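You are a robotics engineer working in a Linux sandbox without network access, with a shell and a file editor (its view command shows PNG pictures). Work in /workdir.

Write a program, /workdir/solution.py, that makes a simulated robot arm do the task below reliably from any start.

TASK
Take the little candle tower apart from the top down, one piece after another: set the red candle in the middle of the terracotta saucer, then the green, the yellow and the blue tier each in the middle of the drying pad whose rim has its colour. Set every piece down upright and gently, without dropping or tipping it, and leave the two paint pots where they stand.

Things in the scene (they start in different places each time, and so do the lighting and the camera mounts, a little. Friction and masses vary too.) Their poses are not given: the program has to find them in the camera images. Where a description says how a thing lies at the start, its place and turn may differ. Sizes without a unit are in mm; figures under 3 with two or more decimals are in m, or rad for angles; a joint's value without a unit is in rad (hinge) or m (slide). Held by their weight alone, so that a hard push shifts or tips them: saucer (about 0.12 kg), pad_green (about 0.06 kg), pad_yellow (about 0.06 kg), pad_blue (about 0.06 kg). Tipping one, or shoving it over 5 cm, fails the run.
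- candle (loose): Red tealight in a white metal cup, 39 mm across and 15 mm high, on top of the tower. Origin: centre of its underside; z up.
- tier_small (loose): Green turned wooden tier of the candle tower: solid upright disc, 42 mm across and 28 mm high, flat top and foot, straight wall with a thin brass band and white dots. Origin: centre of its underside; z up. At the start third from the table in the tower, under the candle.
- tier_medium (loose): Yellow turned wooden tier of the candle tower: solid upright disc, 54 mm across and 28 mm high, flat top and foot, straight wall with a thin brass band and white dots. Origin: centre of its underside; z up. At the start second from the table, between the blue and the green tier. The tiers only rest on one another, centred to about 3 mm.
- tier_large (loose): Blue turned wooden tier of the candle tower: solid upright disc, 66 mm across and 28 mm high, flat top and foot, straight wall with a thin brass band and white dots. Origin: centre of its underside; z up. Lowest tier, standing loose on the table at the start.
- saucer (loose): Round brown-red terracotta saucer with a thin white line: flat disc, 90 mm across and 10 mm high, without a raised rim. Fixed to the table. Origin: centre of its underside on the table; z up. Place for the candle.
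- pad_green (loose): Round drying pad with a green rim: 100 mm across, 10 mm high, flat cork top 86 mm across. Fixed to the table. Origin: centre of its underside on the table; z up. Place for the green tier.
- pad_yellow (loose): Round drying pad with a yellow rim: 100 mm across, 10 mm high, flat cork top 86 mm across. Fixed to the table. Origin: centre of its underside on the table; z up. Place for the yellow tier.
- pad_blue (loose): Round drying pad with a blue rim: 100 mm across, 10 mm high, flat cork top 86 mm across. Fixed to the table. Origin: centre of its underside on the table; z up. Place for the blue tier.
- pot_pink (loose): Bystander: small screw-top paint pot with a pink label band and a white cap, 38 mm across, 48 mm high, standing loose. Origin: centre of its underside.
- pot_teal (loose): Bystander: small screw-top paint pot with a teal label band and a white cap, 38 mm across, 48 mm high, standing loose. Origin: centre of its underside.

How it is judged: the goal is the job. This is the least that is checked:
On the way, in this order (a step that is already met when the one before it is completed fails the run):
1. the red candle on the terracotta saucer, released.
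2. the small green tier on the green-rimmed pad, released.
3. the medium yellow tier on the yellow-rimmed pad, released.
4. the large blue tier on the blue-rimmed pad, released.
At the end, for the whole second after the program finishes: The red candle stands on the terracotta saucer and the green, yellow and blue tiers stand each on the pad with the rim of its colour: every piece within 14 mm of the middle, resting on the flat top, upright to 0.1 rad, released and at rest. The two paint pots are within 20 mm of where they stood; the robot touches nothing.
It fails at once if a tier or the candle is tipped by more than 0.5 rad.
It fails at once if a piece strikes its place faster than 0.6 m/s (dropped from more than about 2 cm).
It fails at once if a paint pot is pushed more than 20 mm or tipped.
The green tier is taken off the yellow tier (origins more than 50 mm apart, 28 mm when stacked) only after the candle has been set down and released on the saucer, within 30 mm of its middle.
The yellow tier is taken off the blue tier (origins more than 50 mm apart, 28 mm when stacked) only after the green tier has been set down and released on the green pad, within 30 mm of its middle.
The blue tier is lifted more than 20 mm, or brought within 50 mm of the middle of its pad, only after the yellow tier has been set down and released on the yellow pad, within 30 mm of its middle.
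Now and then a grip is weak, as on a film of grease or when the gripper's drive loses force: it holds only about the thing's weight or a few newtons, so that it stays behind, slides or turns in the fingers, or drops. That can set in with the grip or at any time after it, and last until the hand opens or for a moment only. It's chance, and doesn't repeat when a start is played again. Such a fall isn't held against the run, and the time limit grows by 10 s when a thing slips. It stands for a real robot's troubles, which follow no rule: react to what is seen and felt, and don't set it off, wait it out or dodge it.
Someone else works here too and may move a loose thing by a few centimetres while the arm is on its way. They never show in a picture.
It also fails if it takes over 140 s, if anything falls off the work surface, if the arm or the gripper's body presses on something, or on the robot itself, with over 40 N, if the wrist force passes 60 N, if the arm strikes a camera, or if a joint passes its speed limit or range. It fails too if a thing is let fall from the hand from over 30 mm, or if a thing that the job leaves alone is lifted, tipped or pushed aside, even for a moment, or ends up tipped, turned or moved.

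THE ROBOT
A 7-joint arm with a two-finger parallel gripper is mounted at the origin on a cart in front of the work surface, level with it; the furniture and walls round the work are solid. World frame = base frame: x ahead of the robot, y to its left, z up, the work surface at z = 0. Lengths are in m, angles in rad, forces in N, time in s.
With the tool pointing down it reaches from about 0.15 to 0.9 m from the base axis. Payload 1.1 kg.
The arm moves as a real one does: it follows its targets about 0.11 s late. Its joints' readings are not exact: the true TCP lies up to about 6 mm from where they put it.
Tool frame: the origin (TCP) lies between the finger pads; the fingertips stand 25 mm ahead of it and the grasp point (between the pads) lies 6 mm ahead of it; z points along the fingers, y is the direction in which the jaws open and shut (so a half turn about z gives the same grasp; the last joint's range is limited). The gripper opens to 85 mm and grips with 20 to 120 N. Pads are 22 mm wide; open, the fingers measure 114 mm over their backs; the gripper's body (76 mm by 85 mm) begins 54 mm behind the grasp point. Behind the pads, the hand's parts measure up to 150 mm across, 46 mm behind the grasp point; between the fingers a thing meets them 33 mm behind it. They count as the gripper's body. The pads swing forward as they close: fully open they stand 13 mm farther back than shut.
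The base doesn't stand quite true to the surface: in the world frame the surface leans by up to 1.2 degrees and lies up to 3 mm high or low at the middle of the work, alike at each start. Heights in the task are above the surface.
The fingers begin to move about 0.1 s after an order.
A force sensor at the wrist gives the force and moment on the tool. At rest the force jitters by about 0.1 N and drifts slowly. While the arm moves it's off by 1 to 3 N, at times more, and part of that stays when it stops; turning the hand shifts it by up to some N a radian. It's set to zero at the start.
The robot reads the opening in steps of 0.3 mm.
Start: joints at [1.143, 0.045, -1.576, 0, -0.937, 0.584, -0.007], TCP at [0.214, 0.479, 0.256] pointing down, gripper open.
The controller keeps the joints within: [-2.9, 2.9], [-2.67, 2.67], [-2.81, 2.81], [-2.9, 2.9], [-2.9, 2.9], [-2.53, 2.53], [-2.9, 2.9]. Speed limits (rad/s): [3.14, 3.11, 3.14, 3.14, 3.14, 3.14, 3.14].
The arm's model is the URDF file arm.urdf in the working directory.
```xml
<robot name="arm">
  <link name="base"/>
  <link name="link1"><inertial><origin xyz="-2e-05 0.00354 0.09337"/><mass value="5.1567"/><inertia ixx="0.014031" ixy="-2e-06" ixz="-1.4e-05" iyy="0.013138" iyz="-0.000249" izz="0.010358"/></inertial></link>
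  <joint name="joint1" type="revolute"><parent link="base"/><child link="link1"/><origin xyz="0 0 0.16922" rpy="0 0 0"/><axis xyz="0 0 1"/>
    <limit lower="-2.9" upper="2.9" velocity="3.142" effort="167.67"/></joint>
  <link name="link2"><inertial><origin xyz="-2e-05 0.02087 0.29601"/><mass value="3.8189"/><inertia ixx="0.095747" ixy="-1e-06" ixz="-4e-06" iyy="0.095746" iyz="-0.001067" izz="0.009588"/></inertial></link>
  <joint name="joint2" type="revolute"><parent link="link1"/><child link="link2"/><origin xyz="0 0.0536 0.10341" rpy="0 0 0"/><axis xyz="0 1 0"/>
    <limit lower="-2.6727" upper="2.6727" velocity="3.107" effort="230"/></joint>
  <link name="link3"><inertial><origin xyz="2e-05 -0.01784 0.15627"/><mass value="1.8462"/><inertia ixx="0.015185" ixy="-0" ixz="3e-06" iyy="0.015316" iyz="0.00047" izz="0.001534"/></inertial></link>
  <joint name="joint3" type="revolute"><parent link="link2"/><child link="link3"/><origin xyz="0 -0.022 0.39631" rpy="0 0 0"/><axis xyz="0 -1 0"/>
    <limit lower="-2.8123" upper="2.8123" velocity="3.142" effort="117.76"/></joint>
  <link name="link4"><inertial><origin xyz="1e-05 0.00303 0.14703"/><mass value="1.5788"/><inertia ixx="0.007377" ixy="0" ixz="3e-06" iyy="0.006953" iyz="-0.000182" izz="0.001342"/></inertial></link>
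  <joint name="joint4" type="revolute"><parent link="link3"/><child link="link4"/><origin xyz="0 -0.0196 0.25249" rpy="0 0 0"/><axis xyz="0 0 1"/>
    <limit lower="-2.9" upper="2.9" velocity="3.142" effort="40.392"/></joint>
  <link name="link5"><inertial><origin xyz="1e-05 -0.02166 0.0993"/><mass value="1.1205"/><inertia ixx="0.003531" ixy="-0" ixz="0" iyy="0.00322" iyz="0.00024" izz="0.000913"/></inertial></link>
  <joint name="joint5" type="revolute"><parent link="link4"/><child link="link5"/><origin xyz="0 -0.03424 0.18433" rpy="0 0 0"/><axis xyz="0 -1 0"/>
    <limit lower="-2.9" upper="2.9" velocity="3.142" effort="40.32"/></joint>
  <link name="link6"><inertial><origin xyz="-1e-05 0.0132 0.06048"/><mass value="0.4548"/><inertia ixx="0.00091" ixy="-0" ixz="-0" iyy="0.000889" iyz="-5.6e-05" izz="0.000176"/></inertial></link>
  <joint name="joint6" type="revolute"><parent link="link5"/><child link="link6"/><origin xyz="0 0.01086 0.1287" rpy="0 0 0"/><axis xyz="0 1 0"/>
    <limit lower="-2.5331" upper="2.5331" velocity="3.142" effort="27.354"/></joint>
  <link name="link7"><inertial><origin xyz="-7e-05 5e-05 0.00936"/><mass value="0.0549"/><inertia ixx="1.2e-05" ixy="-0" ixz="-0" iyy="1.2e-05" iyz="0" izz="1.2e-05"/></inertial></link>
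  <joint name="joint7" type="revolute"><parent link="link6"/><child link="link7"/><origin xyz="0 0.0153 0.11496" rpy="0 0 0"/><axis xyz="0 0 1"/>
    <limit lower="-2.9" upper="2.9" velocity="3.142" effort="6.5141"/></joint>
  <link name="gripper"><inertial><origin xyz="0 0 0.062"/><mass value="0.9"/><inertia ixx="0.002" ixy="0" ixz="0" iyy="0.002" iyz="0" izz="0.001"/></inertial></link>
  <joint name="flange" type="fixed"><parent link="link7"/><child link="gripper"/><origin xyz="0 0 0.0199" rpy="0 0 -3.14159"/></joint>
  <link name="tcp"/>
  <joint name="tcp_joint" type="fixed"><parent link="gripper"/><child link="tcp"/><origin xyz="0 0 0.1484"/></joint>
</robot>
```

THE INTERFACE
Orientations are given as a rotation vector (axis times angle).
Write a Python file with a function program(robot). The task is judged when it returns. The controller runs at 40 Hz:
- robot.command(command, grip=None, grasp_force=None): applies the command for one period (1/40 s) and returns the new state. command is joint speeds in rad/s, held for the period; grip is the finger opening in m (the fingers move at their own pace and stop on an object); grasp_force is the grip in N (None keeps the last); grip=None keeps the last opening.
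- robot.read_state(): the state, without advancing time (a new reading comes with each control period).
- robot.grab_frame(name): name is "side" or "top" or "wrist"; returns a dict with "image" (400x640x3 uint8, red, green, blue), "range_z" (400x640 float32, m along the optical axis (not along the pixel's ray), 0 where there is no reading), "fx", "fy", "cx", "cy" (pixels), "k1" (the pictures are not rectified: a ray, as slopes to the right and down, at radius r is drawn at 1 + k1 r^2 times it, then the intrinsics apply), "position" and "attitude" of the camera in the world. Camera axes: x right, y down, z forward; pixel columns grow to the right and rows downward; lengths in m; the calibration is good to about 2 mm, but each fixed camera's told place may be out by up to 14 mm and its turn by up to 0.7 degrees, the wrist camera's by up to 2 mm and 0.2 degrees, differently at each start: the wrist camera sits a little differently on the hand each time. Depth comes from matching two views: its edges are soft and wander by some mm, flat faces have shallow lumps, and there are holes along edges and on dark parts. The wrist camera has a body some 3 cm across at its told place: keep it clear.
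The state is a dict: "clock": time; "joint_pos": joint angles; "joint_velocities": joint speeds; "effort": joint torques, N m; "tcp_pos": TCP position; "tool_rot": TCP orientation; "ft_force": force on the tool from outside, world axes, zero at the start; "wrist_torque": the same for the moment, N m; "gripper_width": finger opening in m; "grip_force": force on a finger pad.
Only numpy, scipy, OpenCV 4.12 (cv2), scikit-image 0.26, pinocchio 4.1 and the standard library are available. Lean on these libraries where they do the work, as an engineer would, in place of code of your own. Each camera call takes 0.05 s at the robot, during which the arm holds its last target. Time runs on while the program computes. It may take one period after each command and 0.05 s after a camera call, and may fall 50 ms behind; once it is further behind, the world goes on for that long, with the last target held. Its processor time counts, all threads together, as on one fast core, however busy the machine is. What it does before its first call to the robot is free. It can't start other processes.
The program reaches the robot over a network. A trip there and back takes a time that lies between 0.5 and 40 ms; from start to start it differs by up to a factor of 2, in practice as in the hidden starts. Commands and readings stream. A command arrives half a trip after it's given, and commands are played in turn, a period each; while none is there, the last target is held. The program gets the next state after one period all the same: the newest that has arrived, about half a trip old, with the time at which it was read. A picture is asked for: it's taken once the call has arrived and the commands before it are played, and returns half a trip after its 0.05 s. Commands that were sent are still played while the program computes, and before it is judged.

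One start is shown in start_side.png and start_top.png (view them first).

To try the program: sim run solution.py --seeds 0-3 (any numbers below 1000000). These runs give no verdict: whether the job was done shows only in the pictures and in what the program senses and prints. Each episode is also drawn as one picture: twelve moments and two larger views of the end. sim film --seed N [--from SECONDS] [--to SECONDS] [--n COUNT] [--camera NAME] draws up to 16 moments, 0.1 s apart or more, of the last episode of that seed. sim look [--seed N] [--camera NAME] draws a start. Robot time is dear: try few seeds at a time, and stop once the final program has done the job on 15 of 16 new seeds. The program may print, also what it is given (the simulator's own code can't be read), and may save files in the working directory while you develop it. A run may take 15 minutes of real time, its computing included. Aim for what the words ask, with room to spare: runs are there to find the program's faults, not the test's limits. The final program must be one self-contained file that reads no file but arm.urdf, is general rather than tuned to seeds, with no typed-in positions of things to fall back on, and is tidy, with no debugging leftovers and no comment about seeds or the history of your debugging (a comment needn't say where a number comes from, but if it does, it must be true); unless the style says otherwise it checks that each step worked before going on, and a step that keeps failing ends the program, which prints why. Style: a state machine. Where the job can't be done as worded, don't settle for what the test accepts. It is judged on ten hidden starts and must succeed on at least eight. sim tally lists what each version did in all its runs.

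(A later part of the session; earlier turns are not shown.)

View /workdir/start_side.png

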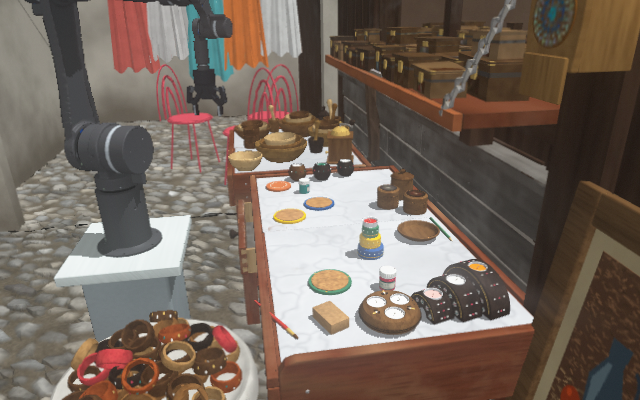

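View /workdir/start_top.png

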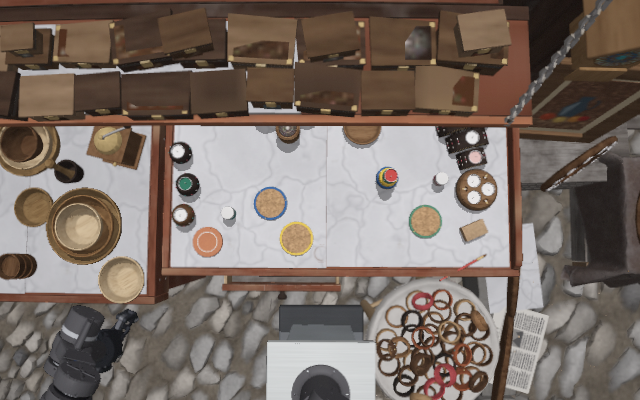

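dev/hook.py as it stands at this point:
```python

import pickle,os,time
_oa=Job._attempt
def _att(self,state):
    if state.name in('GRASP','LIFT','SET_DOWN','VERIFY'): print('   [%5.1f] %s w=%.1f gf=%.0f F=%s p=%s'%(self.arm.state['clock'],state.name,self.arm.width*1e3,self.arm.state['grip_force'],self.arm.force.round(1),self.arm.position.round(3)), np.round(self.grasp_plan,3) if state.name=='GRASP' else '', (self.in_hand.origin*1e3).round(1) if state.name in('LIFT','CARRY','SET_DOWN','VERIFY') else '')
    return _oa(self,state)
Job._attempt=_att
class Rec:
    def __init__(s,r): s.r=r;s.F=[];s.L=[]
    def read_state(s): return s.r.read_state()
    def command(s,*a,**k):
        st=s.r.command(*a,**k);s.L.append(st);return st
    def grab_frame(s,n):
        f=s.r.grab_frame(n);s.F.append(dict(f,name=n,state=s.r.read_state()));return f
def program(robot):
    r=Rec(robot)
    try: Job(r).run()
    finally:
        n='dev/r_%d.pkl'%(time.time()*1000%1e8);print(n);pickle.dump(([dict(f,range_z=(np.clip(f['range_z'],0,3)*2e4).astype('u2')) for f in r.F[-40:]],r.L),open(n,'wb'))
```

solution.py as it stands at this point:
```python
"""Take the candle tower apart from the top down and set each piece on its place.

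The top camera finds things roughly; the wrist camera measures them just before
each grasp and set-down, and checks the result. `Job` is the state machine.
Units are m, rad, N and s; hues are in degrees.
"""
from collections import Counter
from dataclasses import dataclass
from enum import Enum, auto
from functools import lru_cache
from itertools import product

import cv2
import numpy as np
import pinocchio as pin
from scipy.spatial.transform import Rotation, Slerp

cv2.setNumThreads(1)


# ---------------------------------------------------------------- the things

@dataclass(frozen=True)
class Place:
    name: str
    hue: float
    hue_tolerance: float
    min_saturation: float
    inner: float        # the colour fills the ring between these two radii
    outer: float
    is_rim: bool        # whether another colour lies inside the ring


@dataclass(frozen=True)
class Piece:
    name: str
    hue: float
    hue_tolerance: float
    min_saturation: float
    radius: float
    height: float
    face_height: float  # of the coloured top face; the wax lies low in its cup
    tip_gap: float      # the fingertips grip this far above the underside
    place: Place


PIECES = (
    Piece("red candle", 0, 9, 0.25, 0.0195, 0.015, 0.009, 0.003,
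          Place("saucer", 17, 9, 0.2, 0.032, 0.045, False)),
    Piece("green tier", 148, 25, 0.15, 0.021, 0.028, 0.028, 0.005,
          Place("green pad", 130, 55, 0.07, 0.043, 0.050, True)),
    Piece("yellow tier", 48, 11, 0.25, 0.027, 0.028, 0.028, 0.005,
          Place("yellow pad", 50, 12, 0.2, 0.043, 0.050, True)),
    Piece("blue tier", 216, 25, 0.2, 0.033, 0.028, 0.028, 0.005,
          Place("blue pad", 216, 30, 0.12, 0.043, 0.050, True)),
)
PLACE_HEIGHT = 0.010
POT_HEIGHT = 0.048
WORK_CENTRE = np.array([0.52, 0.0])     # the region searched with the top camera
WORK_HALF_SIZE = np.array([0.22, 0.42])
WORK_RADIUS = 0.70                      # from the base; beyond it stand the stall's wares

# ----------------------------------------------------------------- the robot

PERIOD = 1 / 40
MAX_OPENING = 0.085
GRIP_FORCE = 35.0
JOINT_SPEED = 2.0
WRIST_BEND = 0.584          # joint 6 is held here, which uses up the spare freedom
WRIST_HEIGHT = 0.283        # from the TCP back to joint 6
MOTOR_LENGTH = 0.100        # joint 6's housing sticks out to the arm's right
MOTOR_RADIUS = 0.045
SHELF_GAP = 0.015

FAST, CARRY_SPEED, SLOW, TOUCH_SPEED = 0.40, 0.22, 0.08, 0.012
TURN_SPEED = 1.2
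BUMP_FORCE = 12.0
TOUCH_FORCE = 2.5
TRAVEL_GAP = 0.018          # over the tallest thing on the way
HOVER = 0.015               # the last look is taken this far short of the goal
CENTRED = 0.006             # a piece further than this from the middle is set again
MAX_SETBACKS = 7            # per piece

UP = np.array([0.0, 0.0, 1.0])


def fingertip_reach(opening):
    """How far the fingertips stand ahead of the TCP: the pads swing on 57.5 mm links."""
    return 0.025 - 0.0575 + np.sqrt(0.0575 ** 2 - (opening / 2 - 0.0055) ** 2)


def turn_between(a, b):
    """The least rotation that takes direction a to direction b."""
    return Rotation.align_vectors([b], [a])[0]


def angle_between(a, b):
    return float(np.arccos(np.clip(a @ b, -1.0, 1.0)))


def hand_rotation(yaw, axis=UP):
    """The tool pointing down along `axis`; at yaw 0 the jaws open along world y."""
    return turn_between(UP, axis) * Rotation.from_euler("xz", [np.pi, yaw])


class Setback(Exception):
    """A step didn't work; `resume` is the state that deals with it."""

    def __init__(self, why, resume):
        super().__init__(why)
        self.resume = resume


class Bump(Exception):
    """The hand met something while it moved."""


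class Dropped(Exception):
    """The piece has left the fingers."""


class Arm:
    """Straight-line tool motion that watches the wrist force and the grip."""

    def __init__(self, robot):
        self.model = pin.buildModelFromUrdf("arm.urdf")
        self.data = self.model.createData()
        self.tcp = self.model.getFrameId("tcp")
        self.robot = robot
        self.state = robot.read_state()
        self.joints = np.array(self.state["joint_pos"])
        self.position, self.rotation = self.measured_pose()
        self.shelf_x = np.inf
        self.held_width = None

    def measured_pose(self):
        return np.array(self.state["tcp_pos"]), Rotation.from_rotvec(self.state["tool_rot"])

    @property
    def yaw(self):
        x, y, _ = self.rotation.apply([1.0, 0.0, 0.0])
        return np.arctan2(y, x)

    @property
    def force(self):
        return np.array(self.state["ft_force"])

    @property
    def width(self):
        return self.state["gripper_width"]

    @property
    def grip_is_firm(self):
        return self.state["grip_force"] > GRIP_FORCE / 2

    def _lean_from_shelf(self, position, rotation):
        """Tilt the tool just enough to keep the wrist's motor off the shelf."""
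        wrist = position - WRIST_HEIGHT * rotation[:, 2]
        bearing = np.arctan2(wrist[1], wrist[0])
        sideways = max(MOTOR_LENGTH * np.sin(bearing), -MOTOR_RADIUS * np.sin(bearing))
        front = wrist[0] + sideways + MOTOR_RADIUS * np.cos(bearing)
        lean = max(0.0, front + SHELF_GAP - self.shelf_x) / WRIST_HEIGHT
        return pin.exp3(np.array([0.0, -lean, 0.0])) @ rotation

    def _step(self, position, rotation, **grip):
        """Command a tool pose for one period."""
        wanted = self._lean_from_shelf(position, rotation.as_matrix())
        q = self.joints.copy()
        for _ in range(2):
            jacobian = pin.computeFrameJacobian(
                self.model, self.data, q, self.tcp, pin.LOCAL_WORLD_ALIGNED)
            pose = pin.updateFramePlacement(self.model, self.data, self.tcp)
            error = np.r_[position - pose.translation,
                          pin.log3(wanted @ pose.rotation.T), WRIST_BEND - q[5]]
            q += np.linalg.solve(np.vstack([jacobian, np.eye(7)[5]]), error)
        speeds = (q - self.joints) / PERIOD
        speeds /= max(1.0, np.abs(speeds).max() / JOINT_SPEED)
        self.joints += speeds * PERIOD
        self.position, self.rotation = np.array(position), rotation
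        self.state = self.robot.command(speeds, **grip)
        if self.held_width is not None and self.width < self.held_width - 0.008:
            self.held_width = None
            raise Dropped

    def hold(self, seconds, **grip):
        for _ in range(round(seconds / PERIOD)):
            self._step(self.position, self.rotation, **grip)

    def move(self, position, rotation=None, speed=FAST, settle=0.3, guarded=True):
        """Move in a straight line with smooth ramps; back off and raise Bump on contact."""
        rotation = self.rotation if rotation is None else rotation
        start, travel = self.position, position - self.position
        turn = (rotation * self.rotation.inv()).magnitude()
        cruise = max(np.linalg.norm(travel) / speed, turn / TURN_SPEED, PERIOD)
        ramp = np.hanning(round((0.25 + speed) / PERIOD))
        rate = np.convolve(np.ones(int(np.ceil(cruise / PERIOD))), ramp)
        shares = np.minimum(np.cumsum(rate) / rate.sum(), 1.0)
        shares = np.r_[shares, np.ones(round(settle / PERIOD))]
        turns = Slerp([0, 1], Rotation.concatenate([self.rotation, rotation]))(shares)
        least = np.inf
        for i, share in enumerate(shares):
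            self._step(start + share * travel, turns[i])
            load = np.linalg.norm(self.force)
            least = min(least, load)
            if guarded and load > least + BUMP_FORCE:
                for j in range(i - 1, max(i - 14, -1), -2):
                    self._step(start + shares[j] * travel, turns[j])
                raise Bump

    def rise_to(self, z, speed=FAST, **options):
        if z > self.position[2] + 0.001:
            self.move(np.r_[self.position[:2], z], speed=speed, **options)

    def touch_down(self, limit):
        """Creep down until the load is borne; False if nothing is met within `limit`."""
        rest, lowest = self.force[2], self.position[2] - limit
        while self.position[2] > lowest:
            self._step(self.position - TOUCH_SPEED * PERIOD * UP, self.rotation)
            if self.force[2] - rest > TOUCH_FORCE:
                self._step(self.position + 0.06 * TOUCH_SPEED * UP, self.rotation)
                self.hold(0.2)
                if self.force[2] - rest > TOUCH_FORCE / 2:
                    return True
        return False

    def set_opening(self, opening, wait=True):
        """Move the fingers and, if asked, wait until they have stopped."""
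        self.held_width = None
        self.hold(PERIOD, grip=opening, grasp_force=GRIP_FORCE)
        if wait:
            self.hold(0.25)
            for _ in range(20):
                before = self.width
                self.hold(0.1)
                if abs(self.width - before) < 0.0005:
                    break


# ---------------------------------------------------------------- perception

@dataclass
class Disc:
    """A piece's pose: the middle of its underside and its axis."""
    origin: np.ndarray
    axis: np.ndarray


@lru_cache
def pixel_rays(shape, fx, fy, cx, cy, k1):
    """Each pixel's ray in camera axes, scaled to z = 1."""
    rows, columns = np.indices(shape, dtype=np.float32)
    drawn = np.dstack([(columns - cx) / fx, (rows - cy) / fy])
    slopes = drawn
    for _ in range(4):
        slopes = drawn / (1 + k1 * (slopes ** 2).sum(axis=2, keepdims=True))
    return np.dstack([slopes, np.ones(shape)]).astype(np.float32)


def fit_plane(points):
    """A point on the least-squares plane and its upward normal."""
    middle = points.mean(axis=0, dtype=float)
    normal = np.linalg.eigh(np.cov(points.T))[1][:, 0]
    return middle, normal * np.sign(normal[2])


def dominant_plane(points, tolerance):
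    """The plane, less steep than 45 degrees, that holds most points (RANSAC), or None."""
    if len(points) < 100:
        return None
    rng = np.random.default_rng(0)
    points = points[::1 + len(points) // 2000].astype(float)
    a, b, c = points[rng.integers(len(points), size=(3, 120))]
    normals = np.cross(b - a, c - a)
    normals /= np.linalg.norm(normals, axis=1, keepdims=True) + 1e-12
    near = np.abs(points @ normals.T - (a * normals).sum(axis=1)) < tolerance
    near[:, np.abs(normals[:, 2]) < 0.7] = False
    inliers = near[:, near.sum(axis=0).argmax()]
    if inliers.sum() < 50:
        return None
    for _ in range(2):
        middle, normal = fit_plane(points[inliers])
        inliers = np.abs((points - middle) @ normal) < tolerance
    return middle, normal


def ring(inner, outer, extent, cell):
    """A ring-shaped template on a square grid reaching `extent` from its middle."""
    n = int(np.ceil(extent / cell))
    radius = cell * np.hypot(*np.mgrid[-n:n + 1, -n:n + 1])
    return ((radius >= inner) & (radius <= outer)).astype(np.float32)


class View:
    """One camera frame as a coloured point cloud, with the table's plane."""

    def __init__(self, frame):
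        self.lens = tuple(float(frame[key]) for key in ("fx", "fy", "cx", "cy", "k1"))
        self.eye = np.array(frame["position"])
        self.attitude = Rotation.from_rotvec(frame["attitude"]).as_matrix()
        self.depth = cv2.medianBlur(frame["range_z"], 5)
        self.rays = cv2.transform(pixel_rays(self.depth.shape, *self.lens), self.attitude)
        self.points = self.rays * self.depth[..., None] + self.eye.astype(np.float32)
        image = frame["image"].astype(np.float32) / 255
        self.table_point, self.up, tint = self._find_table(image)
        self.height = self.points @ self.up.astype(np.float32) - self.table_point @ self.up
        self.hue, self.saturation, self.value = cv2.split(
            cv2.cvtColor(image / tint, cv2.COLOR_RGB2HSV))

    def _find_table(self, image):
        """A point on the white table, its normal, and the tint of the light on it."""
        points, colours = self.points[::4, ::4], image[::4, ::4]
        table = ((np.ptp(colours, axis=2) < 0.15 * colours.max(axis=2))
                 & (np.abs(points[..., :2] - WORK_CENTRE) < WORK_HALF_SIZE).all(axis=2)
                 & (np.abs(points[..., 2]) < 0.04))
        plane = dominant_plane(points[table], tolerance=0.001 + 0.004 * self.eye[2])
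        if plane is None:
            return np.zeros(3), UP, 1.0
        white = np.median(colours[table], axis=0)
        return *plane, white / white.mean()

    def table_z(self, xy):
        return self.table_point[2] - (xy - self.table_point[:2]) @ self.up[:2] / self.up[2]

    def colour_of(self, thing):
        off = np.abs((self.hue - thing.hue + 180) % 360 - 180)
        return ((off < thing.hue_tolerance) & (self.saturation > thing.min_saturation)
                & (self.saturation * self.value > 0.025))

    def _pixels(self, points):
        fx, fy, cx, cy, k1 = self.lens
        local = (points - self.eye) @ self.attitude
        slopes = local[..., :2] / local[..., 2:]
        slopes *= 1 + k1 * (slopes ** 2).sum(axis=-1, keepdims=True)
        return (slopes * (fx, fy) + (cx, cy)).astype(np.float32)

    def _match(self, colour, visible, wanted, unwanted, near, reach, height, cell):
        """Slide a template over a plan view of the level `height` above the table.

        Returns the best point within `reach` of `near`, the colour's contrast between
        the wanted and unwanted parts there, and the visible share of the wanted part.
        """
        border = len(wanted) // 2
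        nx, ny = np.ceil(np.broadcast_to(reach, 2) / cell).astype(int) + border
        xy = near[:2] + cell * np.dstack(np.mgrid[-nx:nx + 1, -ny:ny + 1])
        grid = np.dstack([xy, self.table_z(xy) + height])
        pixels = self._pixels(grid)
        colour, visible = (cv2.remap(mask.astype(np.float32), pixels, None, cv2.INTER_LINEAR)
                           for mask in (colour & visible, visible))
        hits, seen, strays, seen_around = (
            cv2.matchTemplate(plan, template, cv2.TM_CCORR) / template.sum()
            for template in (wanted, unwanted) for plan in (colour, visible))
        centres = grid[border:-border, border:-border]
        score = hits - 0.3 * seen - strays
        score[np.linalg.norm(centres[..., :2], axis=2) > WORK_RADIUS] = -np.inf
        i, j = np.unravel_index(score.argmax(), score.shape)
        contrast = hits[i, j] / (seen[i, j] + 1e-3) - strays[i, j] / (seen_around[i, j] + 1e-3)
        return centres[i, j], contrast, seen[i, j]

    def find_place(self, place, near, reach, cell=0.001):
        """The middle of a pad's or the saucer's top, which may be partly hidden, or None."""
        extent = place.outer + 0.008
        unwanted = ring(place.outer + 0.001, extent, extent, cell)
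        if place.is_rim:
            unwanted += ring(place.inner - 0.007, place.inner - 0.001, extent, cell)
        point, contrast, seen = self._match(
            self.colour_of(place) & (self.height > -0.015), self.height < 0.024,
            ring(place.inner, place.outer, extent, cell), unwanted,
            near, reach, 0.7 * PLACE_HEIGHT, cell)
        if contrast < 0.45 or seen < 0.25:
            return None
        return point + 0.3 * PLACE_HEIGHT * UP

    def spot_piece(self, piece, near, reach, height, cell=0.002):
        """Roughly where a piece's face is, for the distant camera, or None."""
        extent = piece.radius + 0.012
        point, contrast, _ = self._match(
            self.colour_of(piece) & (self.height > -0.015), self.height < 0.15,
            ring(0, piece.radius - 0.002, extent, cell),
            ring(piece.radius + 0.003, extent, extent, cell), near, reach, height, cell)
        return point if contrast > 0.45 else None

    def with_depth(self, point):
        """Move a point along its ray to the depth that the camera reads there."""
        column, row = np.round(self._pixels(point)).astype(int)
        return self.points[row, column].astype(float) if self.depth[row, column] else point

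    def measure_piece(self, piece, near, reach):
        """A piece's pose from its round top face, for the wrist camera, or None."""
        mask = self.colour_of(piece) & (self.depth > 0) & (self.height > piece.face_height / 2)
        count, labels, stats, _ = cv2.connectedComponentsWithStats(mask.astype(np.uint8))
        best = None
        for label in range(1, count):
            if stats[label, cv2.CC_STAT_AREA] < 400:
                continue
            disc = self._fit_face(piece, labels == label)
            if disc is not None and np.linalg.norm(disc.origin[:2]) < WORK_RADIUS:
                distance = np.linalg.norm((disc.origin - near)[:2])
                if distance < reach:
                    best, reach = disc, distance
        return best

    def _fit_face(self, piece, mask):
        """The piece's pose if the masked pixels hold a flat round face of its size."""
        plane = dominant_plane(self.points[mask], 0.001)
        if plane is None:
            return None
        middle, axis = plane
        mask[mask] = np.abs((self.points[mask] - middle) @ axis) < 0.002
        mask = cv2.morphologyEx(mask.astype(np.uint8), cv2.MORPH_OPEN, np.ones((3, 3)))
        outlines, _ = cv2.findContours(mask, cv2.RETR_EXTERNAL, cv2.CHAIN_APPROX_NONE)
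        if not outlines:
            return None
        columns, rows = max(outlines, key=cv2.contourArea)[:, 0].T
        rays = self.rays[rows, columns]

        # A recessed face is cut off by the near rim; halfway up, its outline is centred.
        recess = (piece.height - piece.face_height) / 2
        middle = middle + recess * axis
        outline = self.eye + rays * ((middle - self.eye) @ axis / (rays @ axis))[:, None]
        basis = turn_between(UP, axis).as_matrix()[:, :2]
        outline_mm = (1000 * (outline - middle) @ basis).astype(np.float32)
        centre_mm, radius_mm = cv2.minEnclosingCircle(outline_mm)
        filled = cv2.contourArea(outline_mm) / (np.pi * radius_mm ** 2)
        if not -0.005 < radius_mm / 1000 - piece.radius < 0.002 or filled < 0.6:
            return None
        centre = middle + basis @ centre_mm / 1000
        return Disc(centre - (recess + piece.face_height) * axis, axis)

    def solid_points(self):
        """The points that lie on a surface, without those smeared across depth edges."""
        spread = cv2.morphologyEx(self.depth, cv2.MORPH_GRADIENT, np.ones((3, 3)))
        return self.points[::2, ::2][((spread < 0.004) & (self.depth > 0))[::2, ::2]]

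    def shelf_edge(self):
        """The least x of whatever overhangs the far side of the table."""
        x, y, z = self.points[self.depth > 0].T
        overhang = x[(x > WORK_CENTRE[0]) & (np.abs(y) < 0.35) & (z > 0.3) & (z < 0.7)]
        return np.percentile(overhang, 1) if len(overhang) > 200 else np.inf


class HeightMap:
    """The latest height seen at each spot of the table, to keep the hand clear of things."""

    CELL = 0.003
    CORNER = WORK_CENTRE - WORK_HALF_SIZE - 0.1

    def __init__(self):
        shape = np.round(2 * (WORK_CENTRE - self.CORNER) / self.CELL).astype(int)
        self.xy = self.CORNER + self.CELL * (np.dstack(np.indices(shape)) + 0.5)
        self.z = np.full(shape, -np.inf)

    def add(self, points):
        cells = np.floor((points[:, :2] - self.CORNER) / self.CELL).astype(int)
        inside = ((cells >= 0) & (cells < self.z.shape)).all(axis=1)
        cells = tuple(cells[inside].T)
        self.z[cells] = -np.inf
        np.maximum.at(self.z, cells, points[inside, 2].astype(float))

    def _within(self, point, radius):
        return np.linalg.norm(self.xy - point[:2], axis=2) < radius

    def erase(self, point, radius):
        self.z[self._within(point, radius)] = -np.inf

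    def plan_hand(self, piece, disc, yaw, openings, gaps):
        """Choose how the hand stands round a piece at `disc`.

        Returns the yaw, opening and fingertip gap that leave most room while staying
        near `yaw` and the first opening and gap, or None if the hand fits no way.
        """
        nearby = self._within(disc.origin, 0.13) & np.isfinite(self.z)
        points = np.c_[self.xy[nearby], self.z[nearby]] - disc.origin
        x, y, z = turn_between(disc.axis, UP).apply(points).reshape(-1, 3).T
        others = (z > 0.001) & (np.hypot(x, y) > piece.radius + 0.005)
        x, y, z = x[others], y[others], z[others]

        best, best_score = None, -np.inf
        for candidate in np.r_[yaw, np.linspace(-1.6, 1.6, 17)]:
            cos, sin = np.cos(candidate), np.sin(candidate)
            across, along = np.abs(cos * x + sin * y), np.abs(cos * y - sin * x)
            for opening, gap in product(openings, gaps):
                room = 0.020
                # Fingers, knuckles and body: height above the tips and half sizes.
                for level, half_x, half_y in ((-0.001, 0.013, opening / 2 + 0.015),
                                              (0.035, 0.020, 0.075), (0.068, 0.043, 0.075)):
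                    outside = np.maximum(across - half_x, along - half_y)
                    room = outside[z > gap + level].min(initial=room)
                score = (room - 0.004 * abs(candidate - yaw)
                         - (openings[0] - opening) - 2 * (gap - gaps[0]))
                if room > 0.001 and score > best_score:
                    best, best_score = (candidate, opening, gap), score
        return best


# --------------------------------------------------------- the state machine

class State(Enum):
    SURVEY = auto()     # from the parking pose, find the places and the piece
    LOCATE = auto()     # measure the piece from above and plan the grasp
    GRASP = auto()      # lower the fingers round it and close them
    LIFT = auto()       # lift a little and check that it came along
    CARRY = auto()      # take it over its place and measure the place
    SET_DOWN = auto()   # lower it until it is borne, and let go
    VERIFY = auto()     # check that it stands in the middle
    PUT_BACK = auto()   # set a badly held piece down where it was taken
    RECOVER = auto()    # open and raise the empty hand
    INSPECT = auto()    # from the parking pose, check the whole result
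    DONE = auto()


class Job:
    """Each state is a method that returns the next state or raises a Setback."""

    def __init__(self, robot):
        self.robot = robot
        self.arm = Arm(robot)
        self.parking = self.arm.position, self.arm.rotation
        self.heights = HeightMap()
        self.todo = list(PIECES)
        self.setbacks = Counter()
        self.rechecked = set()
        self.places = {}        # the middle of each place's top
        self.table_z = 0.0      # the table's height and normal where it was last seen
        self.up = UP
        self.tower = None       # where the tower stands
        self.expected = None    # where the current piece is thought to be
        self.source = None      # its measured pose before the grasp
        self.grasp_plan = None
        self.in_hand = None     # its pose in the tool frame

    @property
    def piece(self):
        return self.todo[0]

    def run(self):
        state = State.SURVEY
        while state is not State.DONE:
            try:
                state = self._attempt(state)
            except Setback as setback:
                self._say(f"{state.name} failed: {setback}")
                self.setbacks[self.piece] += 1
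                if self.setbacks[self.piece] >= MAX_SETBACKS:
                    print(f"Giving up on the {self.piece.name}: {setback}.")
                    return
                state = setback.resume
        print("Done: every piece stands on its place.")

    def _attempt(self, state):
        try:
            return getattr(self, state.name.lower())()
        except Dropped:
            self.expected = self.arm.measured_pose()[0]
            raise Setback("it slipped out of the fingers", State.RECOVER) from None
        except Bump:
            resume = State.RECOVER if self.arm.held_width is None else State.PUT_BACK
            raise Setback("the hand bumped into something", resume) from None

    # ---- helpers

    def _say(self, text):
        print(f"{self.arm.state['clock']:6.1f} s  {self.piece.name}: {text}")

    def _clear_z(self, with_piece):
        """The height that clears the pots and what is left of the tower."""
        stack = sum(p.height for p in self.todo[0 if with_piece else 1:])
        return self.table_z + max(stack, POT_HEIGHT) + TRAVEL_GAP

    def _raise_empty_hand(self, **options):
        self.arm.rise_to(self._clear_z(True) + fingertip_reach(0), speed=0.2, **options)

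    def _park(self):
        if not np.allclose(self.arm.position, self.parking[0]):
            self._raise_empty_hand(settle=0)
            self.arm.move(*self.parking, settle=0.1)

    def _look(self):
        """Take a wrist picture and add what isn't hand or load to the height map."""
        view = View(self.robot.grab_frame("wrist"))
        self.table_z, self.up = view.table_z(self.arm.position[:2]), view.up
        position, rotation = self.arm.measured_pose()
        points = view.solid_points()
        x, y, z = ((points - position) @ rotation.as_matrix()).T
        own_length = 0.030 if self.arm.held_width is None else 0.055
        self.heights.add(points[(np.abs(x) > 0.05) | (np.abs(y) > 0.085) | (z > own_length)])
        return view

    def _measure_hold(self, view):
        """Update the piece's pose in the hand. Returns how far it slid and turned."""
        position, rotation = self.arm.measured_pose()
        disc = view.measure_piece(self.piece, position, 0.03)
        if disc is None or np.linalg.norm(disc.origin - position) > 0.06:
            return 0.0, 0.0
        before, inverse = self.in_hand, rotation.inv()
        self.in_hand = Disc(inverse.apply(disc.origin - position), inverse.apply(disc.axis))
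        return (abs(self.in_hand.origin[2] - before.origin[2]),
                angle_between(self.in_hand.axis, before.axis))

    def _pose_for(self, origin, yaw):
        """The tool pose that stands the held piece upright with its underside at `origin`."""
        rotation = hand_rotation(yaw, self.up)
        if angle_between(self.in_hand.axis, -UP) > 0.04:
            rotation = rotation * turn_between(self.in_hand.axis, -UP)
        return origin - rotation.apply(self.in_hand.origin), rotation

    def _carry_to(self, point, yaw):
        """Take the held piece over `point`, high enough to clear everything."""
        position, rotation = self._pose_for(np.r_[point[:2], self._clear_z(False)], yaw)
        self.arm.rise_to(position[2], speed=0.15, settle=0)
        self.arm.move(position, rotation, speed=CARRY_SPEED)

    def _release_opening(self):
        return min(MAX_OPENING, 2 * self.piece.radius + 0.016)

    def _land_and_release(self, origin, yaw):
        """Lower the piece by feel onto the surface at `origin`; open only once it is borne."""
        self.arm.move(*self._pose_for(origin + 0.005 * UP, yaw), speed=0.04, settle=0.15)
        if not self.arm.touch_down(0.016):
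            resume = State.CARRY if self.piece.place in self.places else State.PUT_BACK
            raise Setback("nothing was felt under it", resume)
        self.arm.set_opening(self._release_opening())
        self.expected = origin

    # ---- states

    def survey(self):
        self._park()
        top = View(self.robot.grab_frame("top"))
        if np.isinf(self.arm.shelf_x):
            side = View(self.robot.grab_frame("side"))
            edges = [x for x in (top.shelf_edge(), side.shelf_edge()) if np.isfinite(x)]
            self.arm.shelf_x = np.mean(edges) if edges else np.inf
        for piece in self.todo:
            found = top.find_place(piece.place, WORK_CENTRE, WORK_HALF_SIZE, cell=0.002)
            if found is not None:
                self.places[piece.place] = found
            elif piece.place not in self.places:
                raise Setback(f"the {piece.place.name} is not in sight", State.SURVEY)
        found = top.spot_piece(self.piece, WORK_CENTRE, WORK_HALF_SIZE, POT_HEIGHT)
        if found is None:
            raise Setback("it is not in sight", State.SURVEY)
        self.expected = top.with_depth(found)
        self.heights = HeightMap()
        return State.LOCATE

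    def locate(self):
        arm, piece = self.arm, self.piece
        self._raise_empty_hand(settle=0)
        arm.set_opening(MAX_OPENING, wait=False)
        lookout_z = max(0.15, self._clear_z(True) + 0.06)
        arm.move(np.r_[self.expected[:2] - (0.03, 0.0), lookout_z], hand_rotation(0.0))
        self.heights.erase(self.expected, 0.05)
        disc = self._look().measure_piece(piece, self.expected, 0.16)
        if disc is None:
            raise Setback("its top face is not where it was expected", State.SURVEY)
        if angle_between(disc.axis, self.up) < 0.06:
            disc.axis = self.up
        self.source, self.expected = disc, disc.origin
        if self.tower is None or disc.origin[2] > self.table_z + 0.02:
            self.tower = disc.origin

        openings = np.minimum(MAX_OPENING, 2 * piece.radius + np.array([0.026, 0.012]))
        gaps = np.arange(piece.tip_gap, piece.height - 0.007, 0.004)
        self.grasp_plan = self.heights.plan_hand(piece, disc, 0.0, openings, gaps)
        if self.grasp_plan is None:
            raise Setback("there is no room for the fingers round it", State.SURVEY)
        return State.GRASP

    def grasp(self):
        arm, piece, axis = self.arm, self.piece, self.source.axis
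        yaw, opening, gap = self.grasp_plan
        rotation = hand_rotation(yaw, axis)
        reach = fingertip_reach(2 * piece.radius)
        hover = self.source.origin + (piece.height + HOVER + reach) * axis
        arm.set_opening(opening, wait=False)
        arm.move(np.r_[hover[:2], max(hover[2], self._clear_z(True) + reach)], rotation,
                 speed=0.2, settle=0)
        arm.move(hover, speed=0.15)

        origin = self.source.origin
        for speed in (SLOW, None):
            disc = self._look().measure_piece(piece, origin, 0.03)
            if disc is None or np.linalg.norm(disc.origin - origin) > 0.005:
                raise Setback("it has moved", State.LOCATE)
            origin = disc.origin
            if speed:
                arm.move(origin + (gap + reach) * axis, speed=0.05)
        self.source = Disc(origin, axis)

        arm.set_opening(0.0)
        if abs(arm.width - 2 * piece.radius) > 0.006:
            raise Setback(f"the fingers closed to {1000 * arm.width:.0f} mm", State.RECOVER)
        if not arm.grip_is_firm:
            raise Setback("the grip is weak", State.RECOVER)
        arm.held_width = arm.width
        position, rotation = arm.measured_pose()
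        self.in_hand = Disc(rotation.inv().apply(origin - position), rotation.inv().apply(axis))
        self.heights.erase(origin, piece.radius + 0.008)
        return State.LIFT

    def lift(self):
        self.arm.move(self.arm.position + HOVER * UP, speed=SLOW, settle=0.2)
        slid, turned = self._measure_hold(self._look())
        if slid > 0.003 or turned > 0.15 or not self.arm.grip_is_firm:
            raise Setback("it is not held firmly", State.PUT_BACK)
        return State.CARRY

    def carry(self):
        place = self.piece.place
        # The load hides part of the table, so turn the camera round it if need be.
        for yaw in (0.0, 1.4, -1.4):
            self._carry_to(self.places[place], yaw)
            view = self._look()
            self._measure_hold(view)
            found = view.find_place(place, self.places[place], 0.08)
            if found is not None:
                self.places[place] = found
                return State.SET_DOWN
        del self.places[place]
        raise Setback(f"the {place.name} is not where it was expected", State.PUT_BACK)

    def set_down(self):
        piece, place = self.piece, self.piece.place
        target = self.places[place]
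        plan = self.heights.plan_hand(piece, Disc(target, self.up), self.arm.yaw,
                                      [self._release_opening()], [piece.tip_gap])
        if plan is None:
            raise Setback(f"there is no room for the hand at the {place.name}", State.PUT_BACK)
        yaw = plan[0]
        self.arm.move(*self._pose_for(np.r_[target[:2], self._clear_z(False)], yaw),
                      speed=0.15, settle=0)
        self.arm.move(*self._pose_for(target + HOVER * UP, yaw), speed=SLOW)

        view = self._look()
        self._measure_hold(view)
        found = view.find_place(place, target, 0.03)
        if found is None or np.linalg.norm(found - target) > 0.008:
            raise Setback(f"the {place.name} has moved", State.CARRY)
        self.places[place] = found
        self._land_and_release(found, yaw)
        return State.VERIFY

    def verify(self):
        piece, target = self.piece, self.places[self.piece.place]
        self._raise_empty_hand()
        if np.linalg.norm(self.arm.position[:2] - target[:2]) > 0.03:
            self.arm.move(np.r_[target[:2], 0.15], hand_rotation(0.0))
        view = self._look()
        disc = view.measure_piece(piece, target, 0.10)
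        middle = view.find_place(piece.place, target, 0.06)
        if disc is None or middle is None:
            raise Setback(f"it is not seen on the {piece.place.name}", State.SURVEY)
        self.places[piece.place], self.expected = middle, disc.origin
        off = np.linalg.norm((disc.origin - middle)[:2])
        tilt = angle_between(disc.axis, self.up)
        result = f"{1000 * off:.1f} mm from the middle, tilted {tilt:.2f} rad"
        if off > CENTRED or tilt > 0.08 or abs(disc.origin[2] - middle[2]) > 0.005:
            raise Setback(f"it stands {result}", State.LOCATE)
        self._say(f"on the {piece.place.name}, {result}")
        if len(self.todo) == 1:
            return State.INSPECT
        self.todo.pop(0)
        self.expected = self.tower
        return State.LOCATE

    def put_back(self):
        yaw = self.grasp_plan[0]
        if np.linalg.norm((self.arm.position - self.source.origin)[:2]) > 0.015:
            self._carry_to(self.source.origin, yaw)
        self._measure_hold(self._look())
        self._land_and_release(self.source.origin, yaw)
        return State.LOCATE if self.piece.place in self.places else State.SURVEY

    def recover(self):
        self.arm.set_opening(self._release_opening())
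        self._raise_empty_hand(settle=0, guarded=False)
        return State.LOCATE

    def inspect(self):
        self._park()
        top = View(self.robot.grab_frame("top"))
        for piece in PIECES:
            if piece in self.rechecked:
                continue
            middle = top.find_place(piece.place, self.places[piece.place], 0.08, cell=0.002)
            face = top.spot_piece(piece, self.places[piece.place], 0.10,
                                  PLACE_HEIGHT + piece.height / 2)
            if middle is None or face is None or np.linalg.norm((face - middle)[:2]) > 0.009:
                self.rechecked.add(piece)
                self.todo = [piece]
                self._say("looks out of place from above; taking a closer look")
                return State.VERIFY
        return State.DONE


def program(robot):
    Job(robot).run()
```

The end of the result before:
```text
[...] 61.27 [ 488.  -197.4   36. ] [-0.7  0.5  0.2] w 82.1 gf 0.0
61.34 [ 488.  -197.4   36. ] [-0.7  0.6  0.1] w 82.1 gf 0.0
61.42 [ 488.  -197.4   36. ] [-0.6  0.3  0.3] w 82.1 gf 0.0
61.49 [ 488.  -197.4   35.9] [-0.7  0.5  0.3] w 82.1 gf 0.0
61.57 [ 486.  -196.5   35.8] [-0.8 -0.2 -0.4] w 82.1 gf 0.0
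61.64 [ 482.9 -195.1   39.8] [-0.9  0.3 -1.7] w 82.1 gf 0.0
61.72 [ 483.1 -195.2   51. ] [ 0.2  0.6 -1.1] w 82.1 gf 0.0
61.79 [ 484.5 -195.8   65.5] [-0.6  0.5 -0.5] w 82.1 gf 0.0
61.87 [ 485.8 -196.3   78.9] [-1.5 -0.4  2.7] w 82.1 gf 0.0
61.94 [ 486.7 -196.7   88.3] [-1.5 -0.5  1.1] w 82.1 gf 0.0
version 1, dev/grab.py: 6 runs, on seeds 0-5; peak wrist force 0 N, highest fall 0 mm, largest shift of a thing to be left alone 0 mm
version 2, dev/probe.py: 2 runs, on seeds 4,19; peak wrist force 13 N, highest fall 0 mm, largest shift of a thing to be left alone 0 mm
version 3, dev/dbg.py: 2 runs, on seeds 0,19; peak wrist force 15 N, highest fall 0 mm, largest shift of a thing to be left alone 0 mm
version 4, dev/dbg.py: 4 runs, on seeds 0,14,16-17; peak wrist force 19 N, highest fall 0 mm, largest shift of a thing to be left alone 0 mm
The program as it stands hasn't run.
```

```bash
cd /workdir; rm dev/r_*.pkl; python - <<'E'
s=open('solution.py').read()
def rep(a,b):
    global s
    assert s.count(a)==1,(s.count(a),a)
    s=s.replace(a,b)
def between(a,b,new):
    global s
    i=s.index(a);j=s.index(b,i);s=s[:i]+new+s[j:]
rep('48, 11, 0.25','50, 12, 0.25')
rep('''FAST, CARRY_SPEED, SLOW, TOUCH_SPEED = 0.40, 0.22, 0.08, 0.012
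TURN_SPEED = 1.2
''','''TRAVEL_SPEED = 0.40
CARRY_SPEED = 0.20
LIFT_SPEED = 0.10
NEAR_SPEED = 0.035          # while the fingers or the load may meet something
TOUCH_SPEED = 0.008
TURN_SPEED = 1.2
RAMP_TIME = 0.6
''')
rep('''UP = np.array([0.0, 0.0, 1.0])
''','''LOOK_YAWS = (0.0, 1.4, -1.4)    # tried in turn when something hides a thing
HAND_YAWS = tuple(np.linspace(-1.6, 1.6, 17))
UP = np.array([0.0, 0.0, 1.0])
''')
rep('speed=FAST, settle=0.3, guarded=True','speed=TRAVEL_SPEED, settle=0.25, guarded=True')
rep('round((0.25 + speed) / PERIOD)','round(RAMP_TIME / PERIOD)')
rep('''    def rise_to(self, z, speed=FAST, **options):''','''    def rise_to(self, z, **options):''')
rep('speed=speed, **options)','speed=LIFT_SPEED, **options)')
rep('self.position + 0.06 * TOUCH_SPEED * UP','self.position + 0.0005 * UP')
rep('fingertip_reach(0), speed=0.2, **options)','fingertip_reach(0), **options)')
rep('position[2], speed=0.15, settle=0)','position[2], settle=0)')
rep('def plan_hand(self, piece, disc, yaw, openings, gaps):','def plan_hand(self, piece, disc, yaws, openings, gaps):')
rep('''near `yaw` and the first opening and gap, or''','''near the first choice of each, or''')
rep('''        for candidate in np.r_[yaw, np.linspace(-1.6, 1.6, 17)]:
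            cos, sin = np.cos(candidate), np.sin(candidate)''','''        for yaw in yaws:
            cos, sin = np.cos(yaw), np.sin(yaw)''')
rep('abs(candidate - yaw)','abs(yaw - yaws[0])')
rep('(candidate, opening, gap), score','(yaw, opening, gap), score')
rep('''            resume = State.RECOVER if self.arm.held_width is None else State.PUT_BACK
''','''            if self.arm.held_width is None:
                resume = State.RECOVER
            else:
                resume = State.CARRY if state is State.SET_DOWN else State.PUT_BACK
''')
between('    def _land_and_release','    # ---- states','''    def _rests_at(self, z):
        """Whether the held piece's lowest point, as last seen, is down at height z."""
        position, rotation = self.arm.measured_pose()
        tilt = angle_between(rotation.apply(self.in_hand.axis), self.up)
        underside = position + rotation.apply(self.in_hand.origin)
        return underside[2] - self.piece.radius * np.sin(tilt) < z + 0.002

    def _land_and_release(self, origin, yaw, retry):
        """Lower the piece by feel onto the surface at `origin`; open only once it is borne."""
        if not self._rests_at(origin[2]):
            self.arm.move(*self._pose_for(origin + 0.004 * UP, yaw), speed=NEAR_SPEED, settle=0.1)
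            if not self.arm.touch_down(0.012):
                # In a weak grip the piece slides up the pads and little is felt.
                self._measure_hold(self._look())
                if not self._rests_at(origin[2]):
                    raise Setback("nothing was felt under it", retry)
        self.arm.set_opening(max(self.arm.width, self._release_opening()))
        self.expected = origin

    def _find_piece(self):
        """Look for the piece round its expected spot, from another side if need be."""
        lookout_z = max(0.15, self._clear_z(True) + 0.06)
        self.heights.erase(self.expected, 0.05)
        for yaw in LOOK_YAWS:
            rotation = hand_rotation(yaw)
            lookout = np.r_[self.expected[:2], lookout_z] - rotation.apply([0.03, 0.0, 0.0])
            self.arm.move(lookout, rotation)
            disc = self._look().measure_piece(self.piece, self.expected, 0.16)
            if disc is not None:
                return disc
        raise Setback("its top face is not where it was expected", State.SURVEY)

    def _confirm_source(self):
        """Measure the piece again from close by; it must still be where it was."""
        disc = self._look().measure_piece(self.piece, self.source.origin, 0.005)
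        if disc is None:
            raise Setback("it has moved", State.LOCATE)
        self.source.origin = disc.origin

''')
between('        lookout_z = max(0.15, self._clear_z(True) + 0.06)\n        arm.move','        if angle_between(disc.axis, self.up) < 0.06','''        disc = self._find_piece()
''')
rep('plan_hand(piece, disc, 0.0, openings, gaps)','plan_hand(piece, disc, (0.0, *HAND_YAWS), openings, gaps)')
between('                 speed=0.2, settle=0)\n        arm.move(hover','        arm.set_opening(0.0)','''                 speed=CARRY_SPEED, settle=0)
        arm.move(hover, speed=LIFT_SPEED)
        self._confirm_source()
        if self.heights.plan_hand(piece, self.source, [yaw], [opening], [gap]) is None:
            raise Setback("something is in the way of the fingers", State.LOCATE)
        arm.move(self.source.origin + (gap + reach) * axis, speed=NEAR_SPEED)
        self._confirm_source()

''')
rep('''        self.in_hand = Disc(rotation.inv().apply(origin - position), rotation.inv().apply(axis))
        self.heights.erase(origin, piece.radius + 0.008)''','''        self.in_hand = self.source.seen_from(position, rotation)
        self.heights.erase(self.source.origin, piece.radius + 0.008)''')
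rep('''        position, rotation = arm.measured_pose()
        self.in_hand = self.source.seen_from(position, rotation)''','''        self.in_hand = self.source.seen_from(*arm.measured_pose())''')
rep('''    axis: np.ndarray

''','''    axis: np.ndarray

    def seen_from(self, position, rotation):
        """The same pose in the frame at `position` and `rotation`."""
        inverse = rotation.inv()
        return Disc(inverse.apply(self.origin - position), inverse.apply(self.axis))

''')
rep('''        before, inverse = self.in_hand, rotation.inv()
        self.in_hand = Disc(inverse.apply(disc.origin - position), inverse.apply(disc.axis))
''','''        before, self.in_hand = self.in_hand, disc.seen_from(position, rotation)
''')
rep('HOVER * UP, speed=SLOW, settle=0.2)','HOVER * UP, speed=NEAR_SPEED, settle=0.2)')
rep('''        # The load hides part of the table, so turn the camera round it if need be.
        for yaw in (0.0, 1.4, -1.4):''','''        for yaw in LOOK_YAWS:''')
rep('Disc(target, self.up), self.arm.yaw,','Disc(target, self.up), (self.arm.yaw, *HAND_YAWS),')
rep('''                      speed=0.15, settle=0)
        self.arm.move(*self._pose_for(target + HOVER * UP, yaw), speed=SLOW)''','''                      speed=LIFT_SPEED, settle=0)
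        self.arm.move(*self._pose_for(target + HOVER * UP, yaw), speed=LIFT_SPEED)''')
rep('self._land_and_release(found, yaw)','self._land_and_release(found, yaw, retry=State.CARRY)')
rep('self._land_and_release(self.source.origin, yaw)','self._land_and_release(self.source.origin, yaw, retry=State.PUT_BACK)')
rep('''        self.arm.set_opening(self._release_opening())
        self._raise''','''        self.arm.set_opening(max(self.arm.width, self._release_opening()))
        self._raise''')
open('solution.py','w').write(s)
E
python -m pyflakes solution.py 2>/dev/null; grep -n "SLOW\|FAST" solution.py
cat > dev/inj.py <<'E'

# fault injection: let each piece go once, part-way through its carry
_oc=Job._carry_to
def _c(self,point,yaw):
    done=self.__dict__.setdefault('inj',set())
    if self.piece in done: return _oc(self,point,yaw)
    done.add(self.piece);arm=self.arm;os_=arm._step;p0=arm.position[:2].copy();d=np.linalg.norm(point[:2]-p0)
    fr=np.random.default_rng(int(d*1e6)).uniform(.2,.95);n=[0]
    def st(p,r,**g):
        if np.linalg.norm(p[:2]-p0)>fr*d or n[0]:
            n[0]+=1
            if n[0]==1: g=dict(grip=arm.width+.005);print('   inject',fr)
            if n[0]==8: g=dict(grip=0.)
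        os_(p,r,**g)
    arm._step=st
    try: _oc(self,point,yaw);arm.hold(.3)
    finally: del arm._step
Job._carry_to=_c
E
cat solution.py dev/hook.py dev/inj.py | sed "s/in('GRASP','LIFT','SET_DOWN','VERIFY')/in('GRASP',)/" > dev/dbg_inj.py; sim run dev/dbg_inj.py --seeds 20-23
```

```text
seed 20: ran (113.94 s, 0.46 s of it while the program computed)
  peaks (forces smoothed over 0.04 s; joint_speed as a share of its limit): {'wrist_N': 17.41, 'joint_speed': 0.42}; upsets: ['saucer was moved 26 mm at 1.8 s']
  printed:
       [  2.8] GRASP w=85.0 gf=0 F=[1.2 0.2 0.1] p=[ 0.513 -0.087  0.177] [0.    0.065 0.003] 
       inject 0.9431070772654382
      10.2 s  red candle: CARRY failed: it slipped out of the fingers
       [ 12.5] GRASP w=85.0 gf=0 F=[ 1.  -0.2  0. ] p=[0.555 0.078 0.178] [0.    0.065 0.003] 
      28.0 s  red candle: on the saucer, 1.2 mm from the middle, tilted 0.00 rad
       [ 29.4] GRASP w=85.0 gf=0 F=[ 0.9 -0.3 -0. ] p=[ 0.519 -0.073  0.162] [0.    0.068 0.005] 
       inject 0.44752550946958775
      37.0 s  green tier: CARRY failed: it slipped out of the fingers
       [ 39.3] GRASP w=85.0 gf=0 F=[ 0.7 -0.7 -0.3] p=[ 0.48  -0.241  0.163] [-1.2    0.068  0.005] 
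      56.0 s  green tier: on the green pad, 0.5 mm from the middle, tilted 0.01 rad
       [ 57.5] GRASP w=85.0 gf=0 F=[ 0.7 -0.3 -0.4] p=[ 0.52  -0.073  0.15 ] [0.    0.08  0.005] 
       inject 0.6650711528511796
      65.9 s  yellow tier: CARRY failed: it slipped out of the fingers
       [ 68.1] GRASP w=85.0 gf=0 F=[ 0.9 -0.1 -0.2] p=[0.5   0.216 0.15 ] [1.4   0.08  0.005] 
      84.5 s  yellow tier: on the yellow pad, 0.9 mm from the middle, tilted 0.00 rad
       [ 86.3] GRASP w=85.0 gf=0 F=[ 1.2 -0.6 -0.2] p=[ 0.518 -0.073  0.15 ] [0.    0.085 0.005] 
       inject 0.41513010976822706
      94.2 s  blue tier: CARRY failed: it slipped out of the fingers
       [ 95.8] GRASP w=85.0 gf=0 F=[ 1.1 -0.7 -0.2] p=[ 0.591 -0.139  0.15 ] [-0.2    0.085  0.005] 
     109.7 s  blue tier: on the blue pad, 1.0 mm from the middle, tilted 0.00 rad
    Done: every piece stands on its place.
    dev/r_15532541.pkl
seed 21: ran (115.05 s, 0.42 s of it while the program computed)
  peaks (forces smoothed over 0.04 s; joint_speed as a share of its limit): {'wrist_N': 17.14, 'joint_speed': 0.41}
  printed:
       [  2.2] GRASP w=85.0 gf=0 F=[ 0.  -0.2 -0. ] p=[0.456 0.244 0.177] [0.    0.065 0.003] 
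       inject 0.2126847002465029
       9.0 s  red candle: CARRY failed: it slipped out of the fingers
       [ 11.3] GRASP w=85.0 gf=0 F=[ 0.1 -0.2  0. ] p=[0.508 0.163 0.179] [-1.2    0.065  0.007] 
      28.3 s  red candle: on the saucer, 1.3 mm from the middle, tilted 0.00 rad
       [ 29.8] GRASP w=85.0 gf=0 F=[-0.1 -0.6  0.2] p=[0.446 0.236 0.164] [0.    0.068 0.005] 
       inject 0.39472029196572933
      37.8 s  green tier: CARRY failed: it slipped out of the fingers
       [ 40.2] GRASP w=85.0 gf=0 F=[ 0.  -0.6 -0. ] p=[ 0.456 -0.022  0.164] [0.    0.068 0.005] 
      56.5 s  green tier: on the green pad, 1.3 mm from the middle, tilted 0.02 rad
       [ 58.7] GRASP w=85.0 gf=0 F=[ 0.1 -0.5  0.2] p=[0.447 0.235 0.15 ] [0.    0.08  0.005] 
       inject 0.9472319274051959
      67.5 s  yellow tier: CARRY failed: it slipped out of the fingers
       [ 69.8] GRASP w=85.0 gf=0 F=[ 0.2 -0.4  0.3] p=[ 0.482 -0.091  0.15 ] [0.    0.08  0.005] 
      83.7 s  yellow tier: on the yellow pad, 0.7 mm from the middle, tilted 0.01 rad
       [ 85.5] GRASP w=85.0 gf=0 F=[ 0.3 -0.3  0.1] p=[0.446 0.235 0.15 ] [0.    0.085 0.005] 
       inject 0.2327386129679393
      93.6 s  blue tier: CARRY failed: it slipped out of the fingers
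       [ 95.3] GRASP w=85.0 gf=0 F=[ 0.2 -0.6  0.5] p=[0.504 0.095 0.15 ] [-0.6    0.085  0.005] 
     110.8 s  blue tier: on the blue pad, 0.7 mm from the middle, tilted 0.00 rad
    Done: every piece stands on its place.
    dev/r_15527065.pkl
seed 22: ran (99.06 s, 0.9 s of it while the program computed)
  peaks (forces smoothed over 0.04 s; joint_speed as a share of its limit): {'wrist_N': 17.35, 'joint_speed': 0.39}
  printed:
       [  2.2] GRASP w=85.0 gf=0 F=[-0.3  0.5  0.2] p=[0.481 0.194 0.177] [0.    0.065 0.003] 
       inject 0.5209891603793431
      10.2 s  red candle: CARRY failed: it slipped out of the fingers
       [ 12.5] GRASP w=85.0 gf=0 F=[-0.4  0.2  0. ] p=[ 0.479 -0.132  0.176] [1.    0.065 0.007] 
      29.4 s  red candle: on the saucer, 0.3 mm from the middle, tilted 0.01 rad
       [ 31.6] GRASP w=85.0 gf=0 F=[-0.1 -0.   0. ] p=[0.485 0.2   0.164] [0.    0.068 0.005] 
       inject 0.45545877879881297
      38.9 s  green tier: CARRY failed: it slipped out of the fingers
      46.5 s  green tier: LOCATE failed: its top face is not where it was expected
      56.7 s  green tier: LOCATE failed: its top face is not where it was expected
      66.9 s  green tier: LOCATE failed: its top face is not where it was expected
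      77.1 s  green tier: LOCATE failed: its top face is not where it was expected
      87.2 s  green tier: LOCATE failed: its top face is not where it was expected
      97.4 s  green tier: LOCATE failed: its top face is not where it was expected
    Giving up on the green tier: its top face is not where it was expected.
    dev/r_15522993.pkl
seed 23: ran (141.66 s, 0.41 s of it while the program computed)
  peaks (forces smoothed over 0.04 s; joint_speed as a share of its limit): {'wrist_N': 17.95, 'joint_speed': 0.48}; upsets: ['saucer was moved 27 mm at 19.2 s']
  printed:
       [  2.1] GRASP w=85.0 gf=0 F=[-0.7 -0.9 -0.2] p=[0.464 0.305 0.177] [0.    0.065 0.003] 
       7.4 s  red candle: LIFT failed: it is not held firmly
       [ 12.3] GRASP w=85.0 gf=0 F=[-0.1 -1.2 -0.1] p=[0.46  0.317 0.179] [0.    0.065 0.003] 
       inject 0.5727814834846767
      20.1 s  red candle: CARRY failed: it slipped out of the fingers
       [ 22.3] GRASP w=85.0 gf=0 F=[-0.2 -1.  -0.1] p=[0.472 0.051 0.179] [0.8   0.065 0.007] 
      38.9 s  red candle: on the saucer, 1.5 mm from the middle, tilted 0.01 rad
       [ 40.7] GRASP w=85.0 gf=0 F=[ 0.2 -1.   0.2] p=[0.46  0.317 0.166] [0.    0.068 0.005] 
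       inject 0.7173684905039912
      49.5 s  green tier: CARRY failed: it slipped out of the fingers
       [ 51.9] GRASP w=85.0 gf=0 F=[-0.4 -1.2 -0.2] p=[ 0.421 -0.097  0.164] [0.6   0.068 0.005] 
      58.3 s  green tier: LIFT failed: it is not held firmly
       [ 64.4] GRASP w=85.0 gf=0 F=[-0.4 -0.6  0.1] p=[ 0.432 -0.059  0.166] [0.6   0.068 0.005] 
      80.0 s  green tier: on the green pad, 0.9 mm from the middle, tilted 0.02 rad
       [ 82.2] GRASP w=85.0 gf=0 F=[-0.4 -1.3 -0.6] p=[0.458 0.315 0.15 ] [0.4   0.08  0.005] 
       inject 0.7587127464723247
      90.4 s  yellow tier: CARRY failed: it slipped out of the fingers
       [ 92.7] GRASP w=85.0 gf=0 F=[-0.2 -1.  -0.2] p=[0.565 0.095 0.15 ] [-1.     0.08   0.005] 
     108.0 s  yellow tier: on the yellow pad, 1.3 mm from the middle, tilted 0.00 rad
       [109.6] GRASP w=85.0 gf=0 F=[ 0.1 -1.5 -0.5] p=[0.459 0.316 0.15 ] [-1.2    0.085  0.005] 
       inject 0.28677627103675646
     118.8 s  blue tier: CARRY failed: it slipped out of the fingers
       [120.9] GRASP w=85.0 gf=0 F=[ 0.  -1.3 -0.5] p=[0.474 0.074 0.15 ] [0.    0.085 0.005] 
     137.1 s  blue tier: on the blue pad, 0.9 mm from the middle, tilted 0.00 rad
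    Done: every piece stands on its place.
    dev/r_15566933.pkl
seed 20 drawn, picture: /workdir/pics/film_18_20.png
seed 21 drawn, picture: /workdir/pics/film_18_21.png
seed 22 drawn, picture: /workdir/pics/film_18_22.png
seed 23 drawn, picture: /workdir/pics/film_18_23.png
4 run
```

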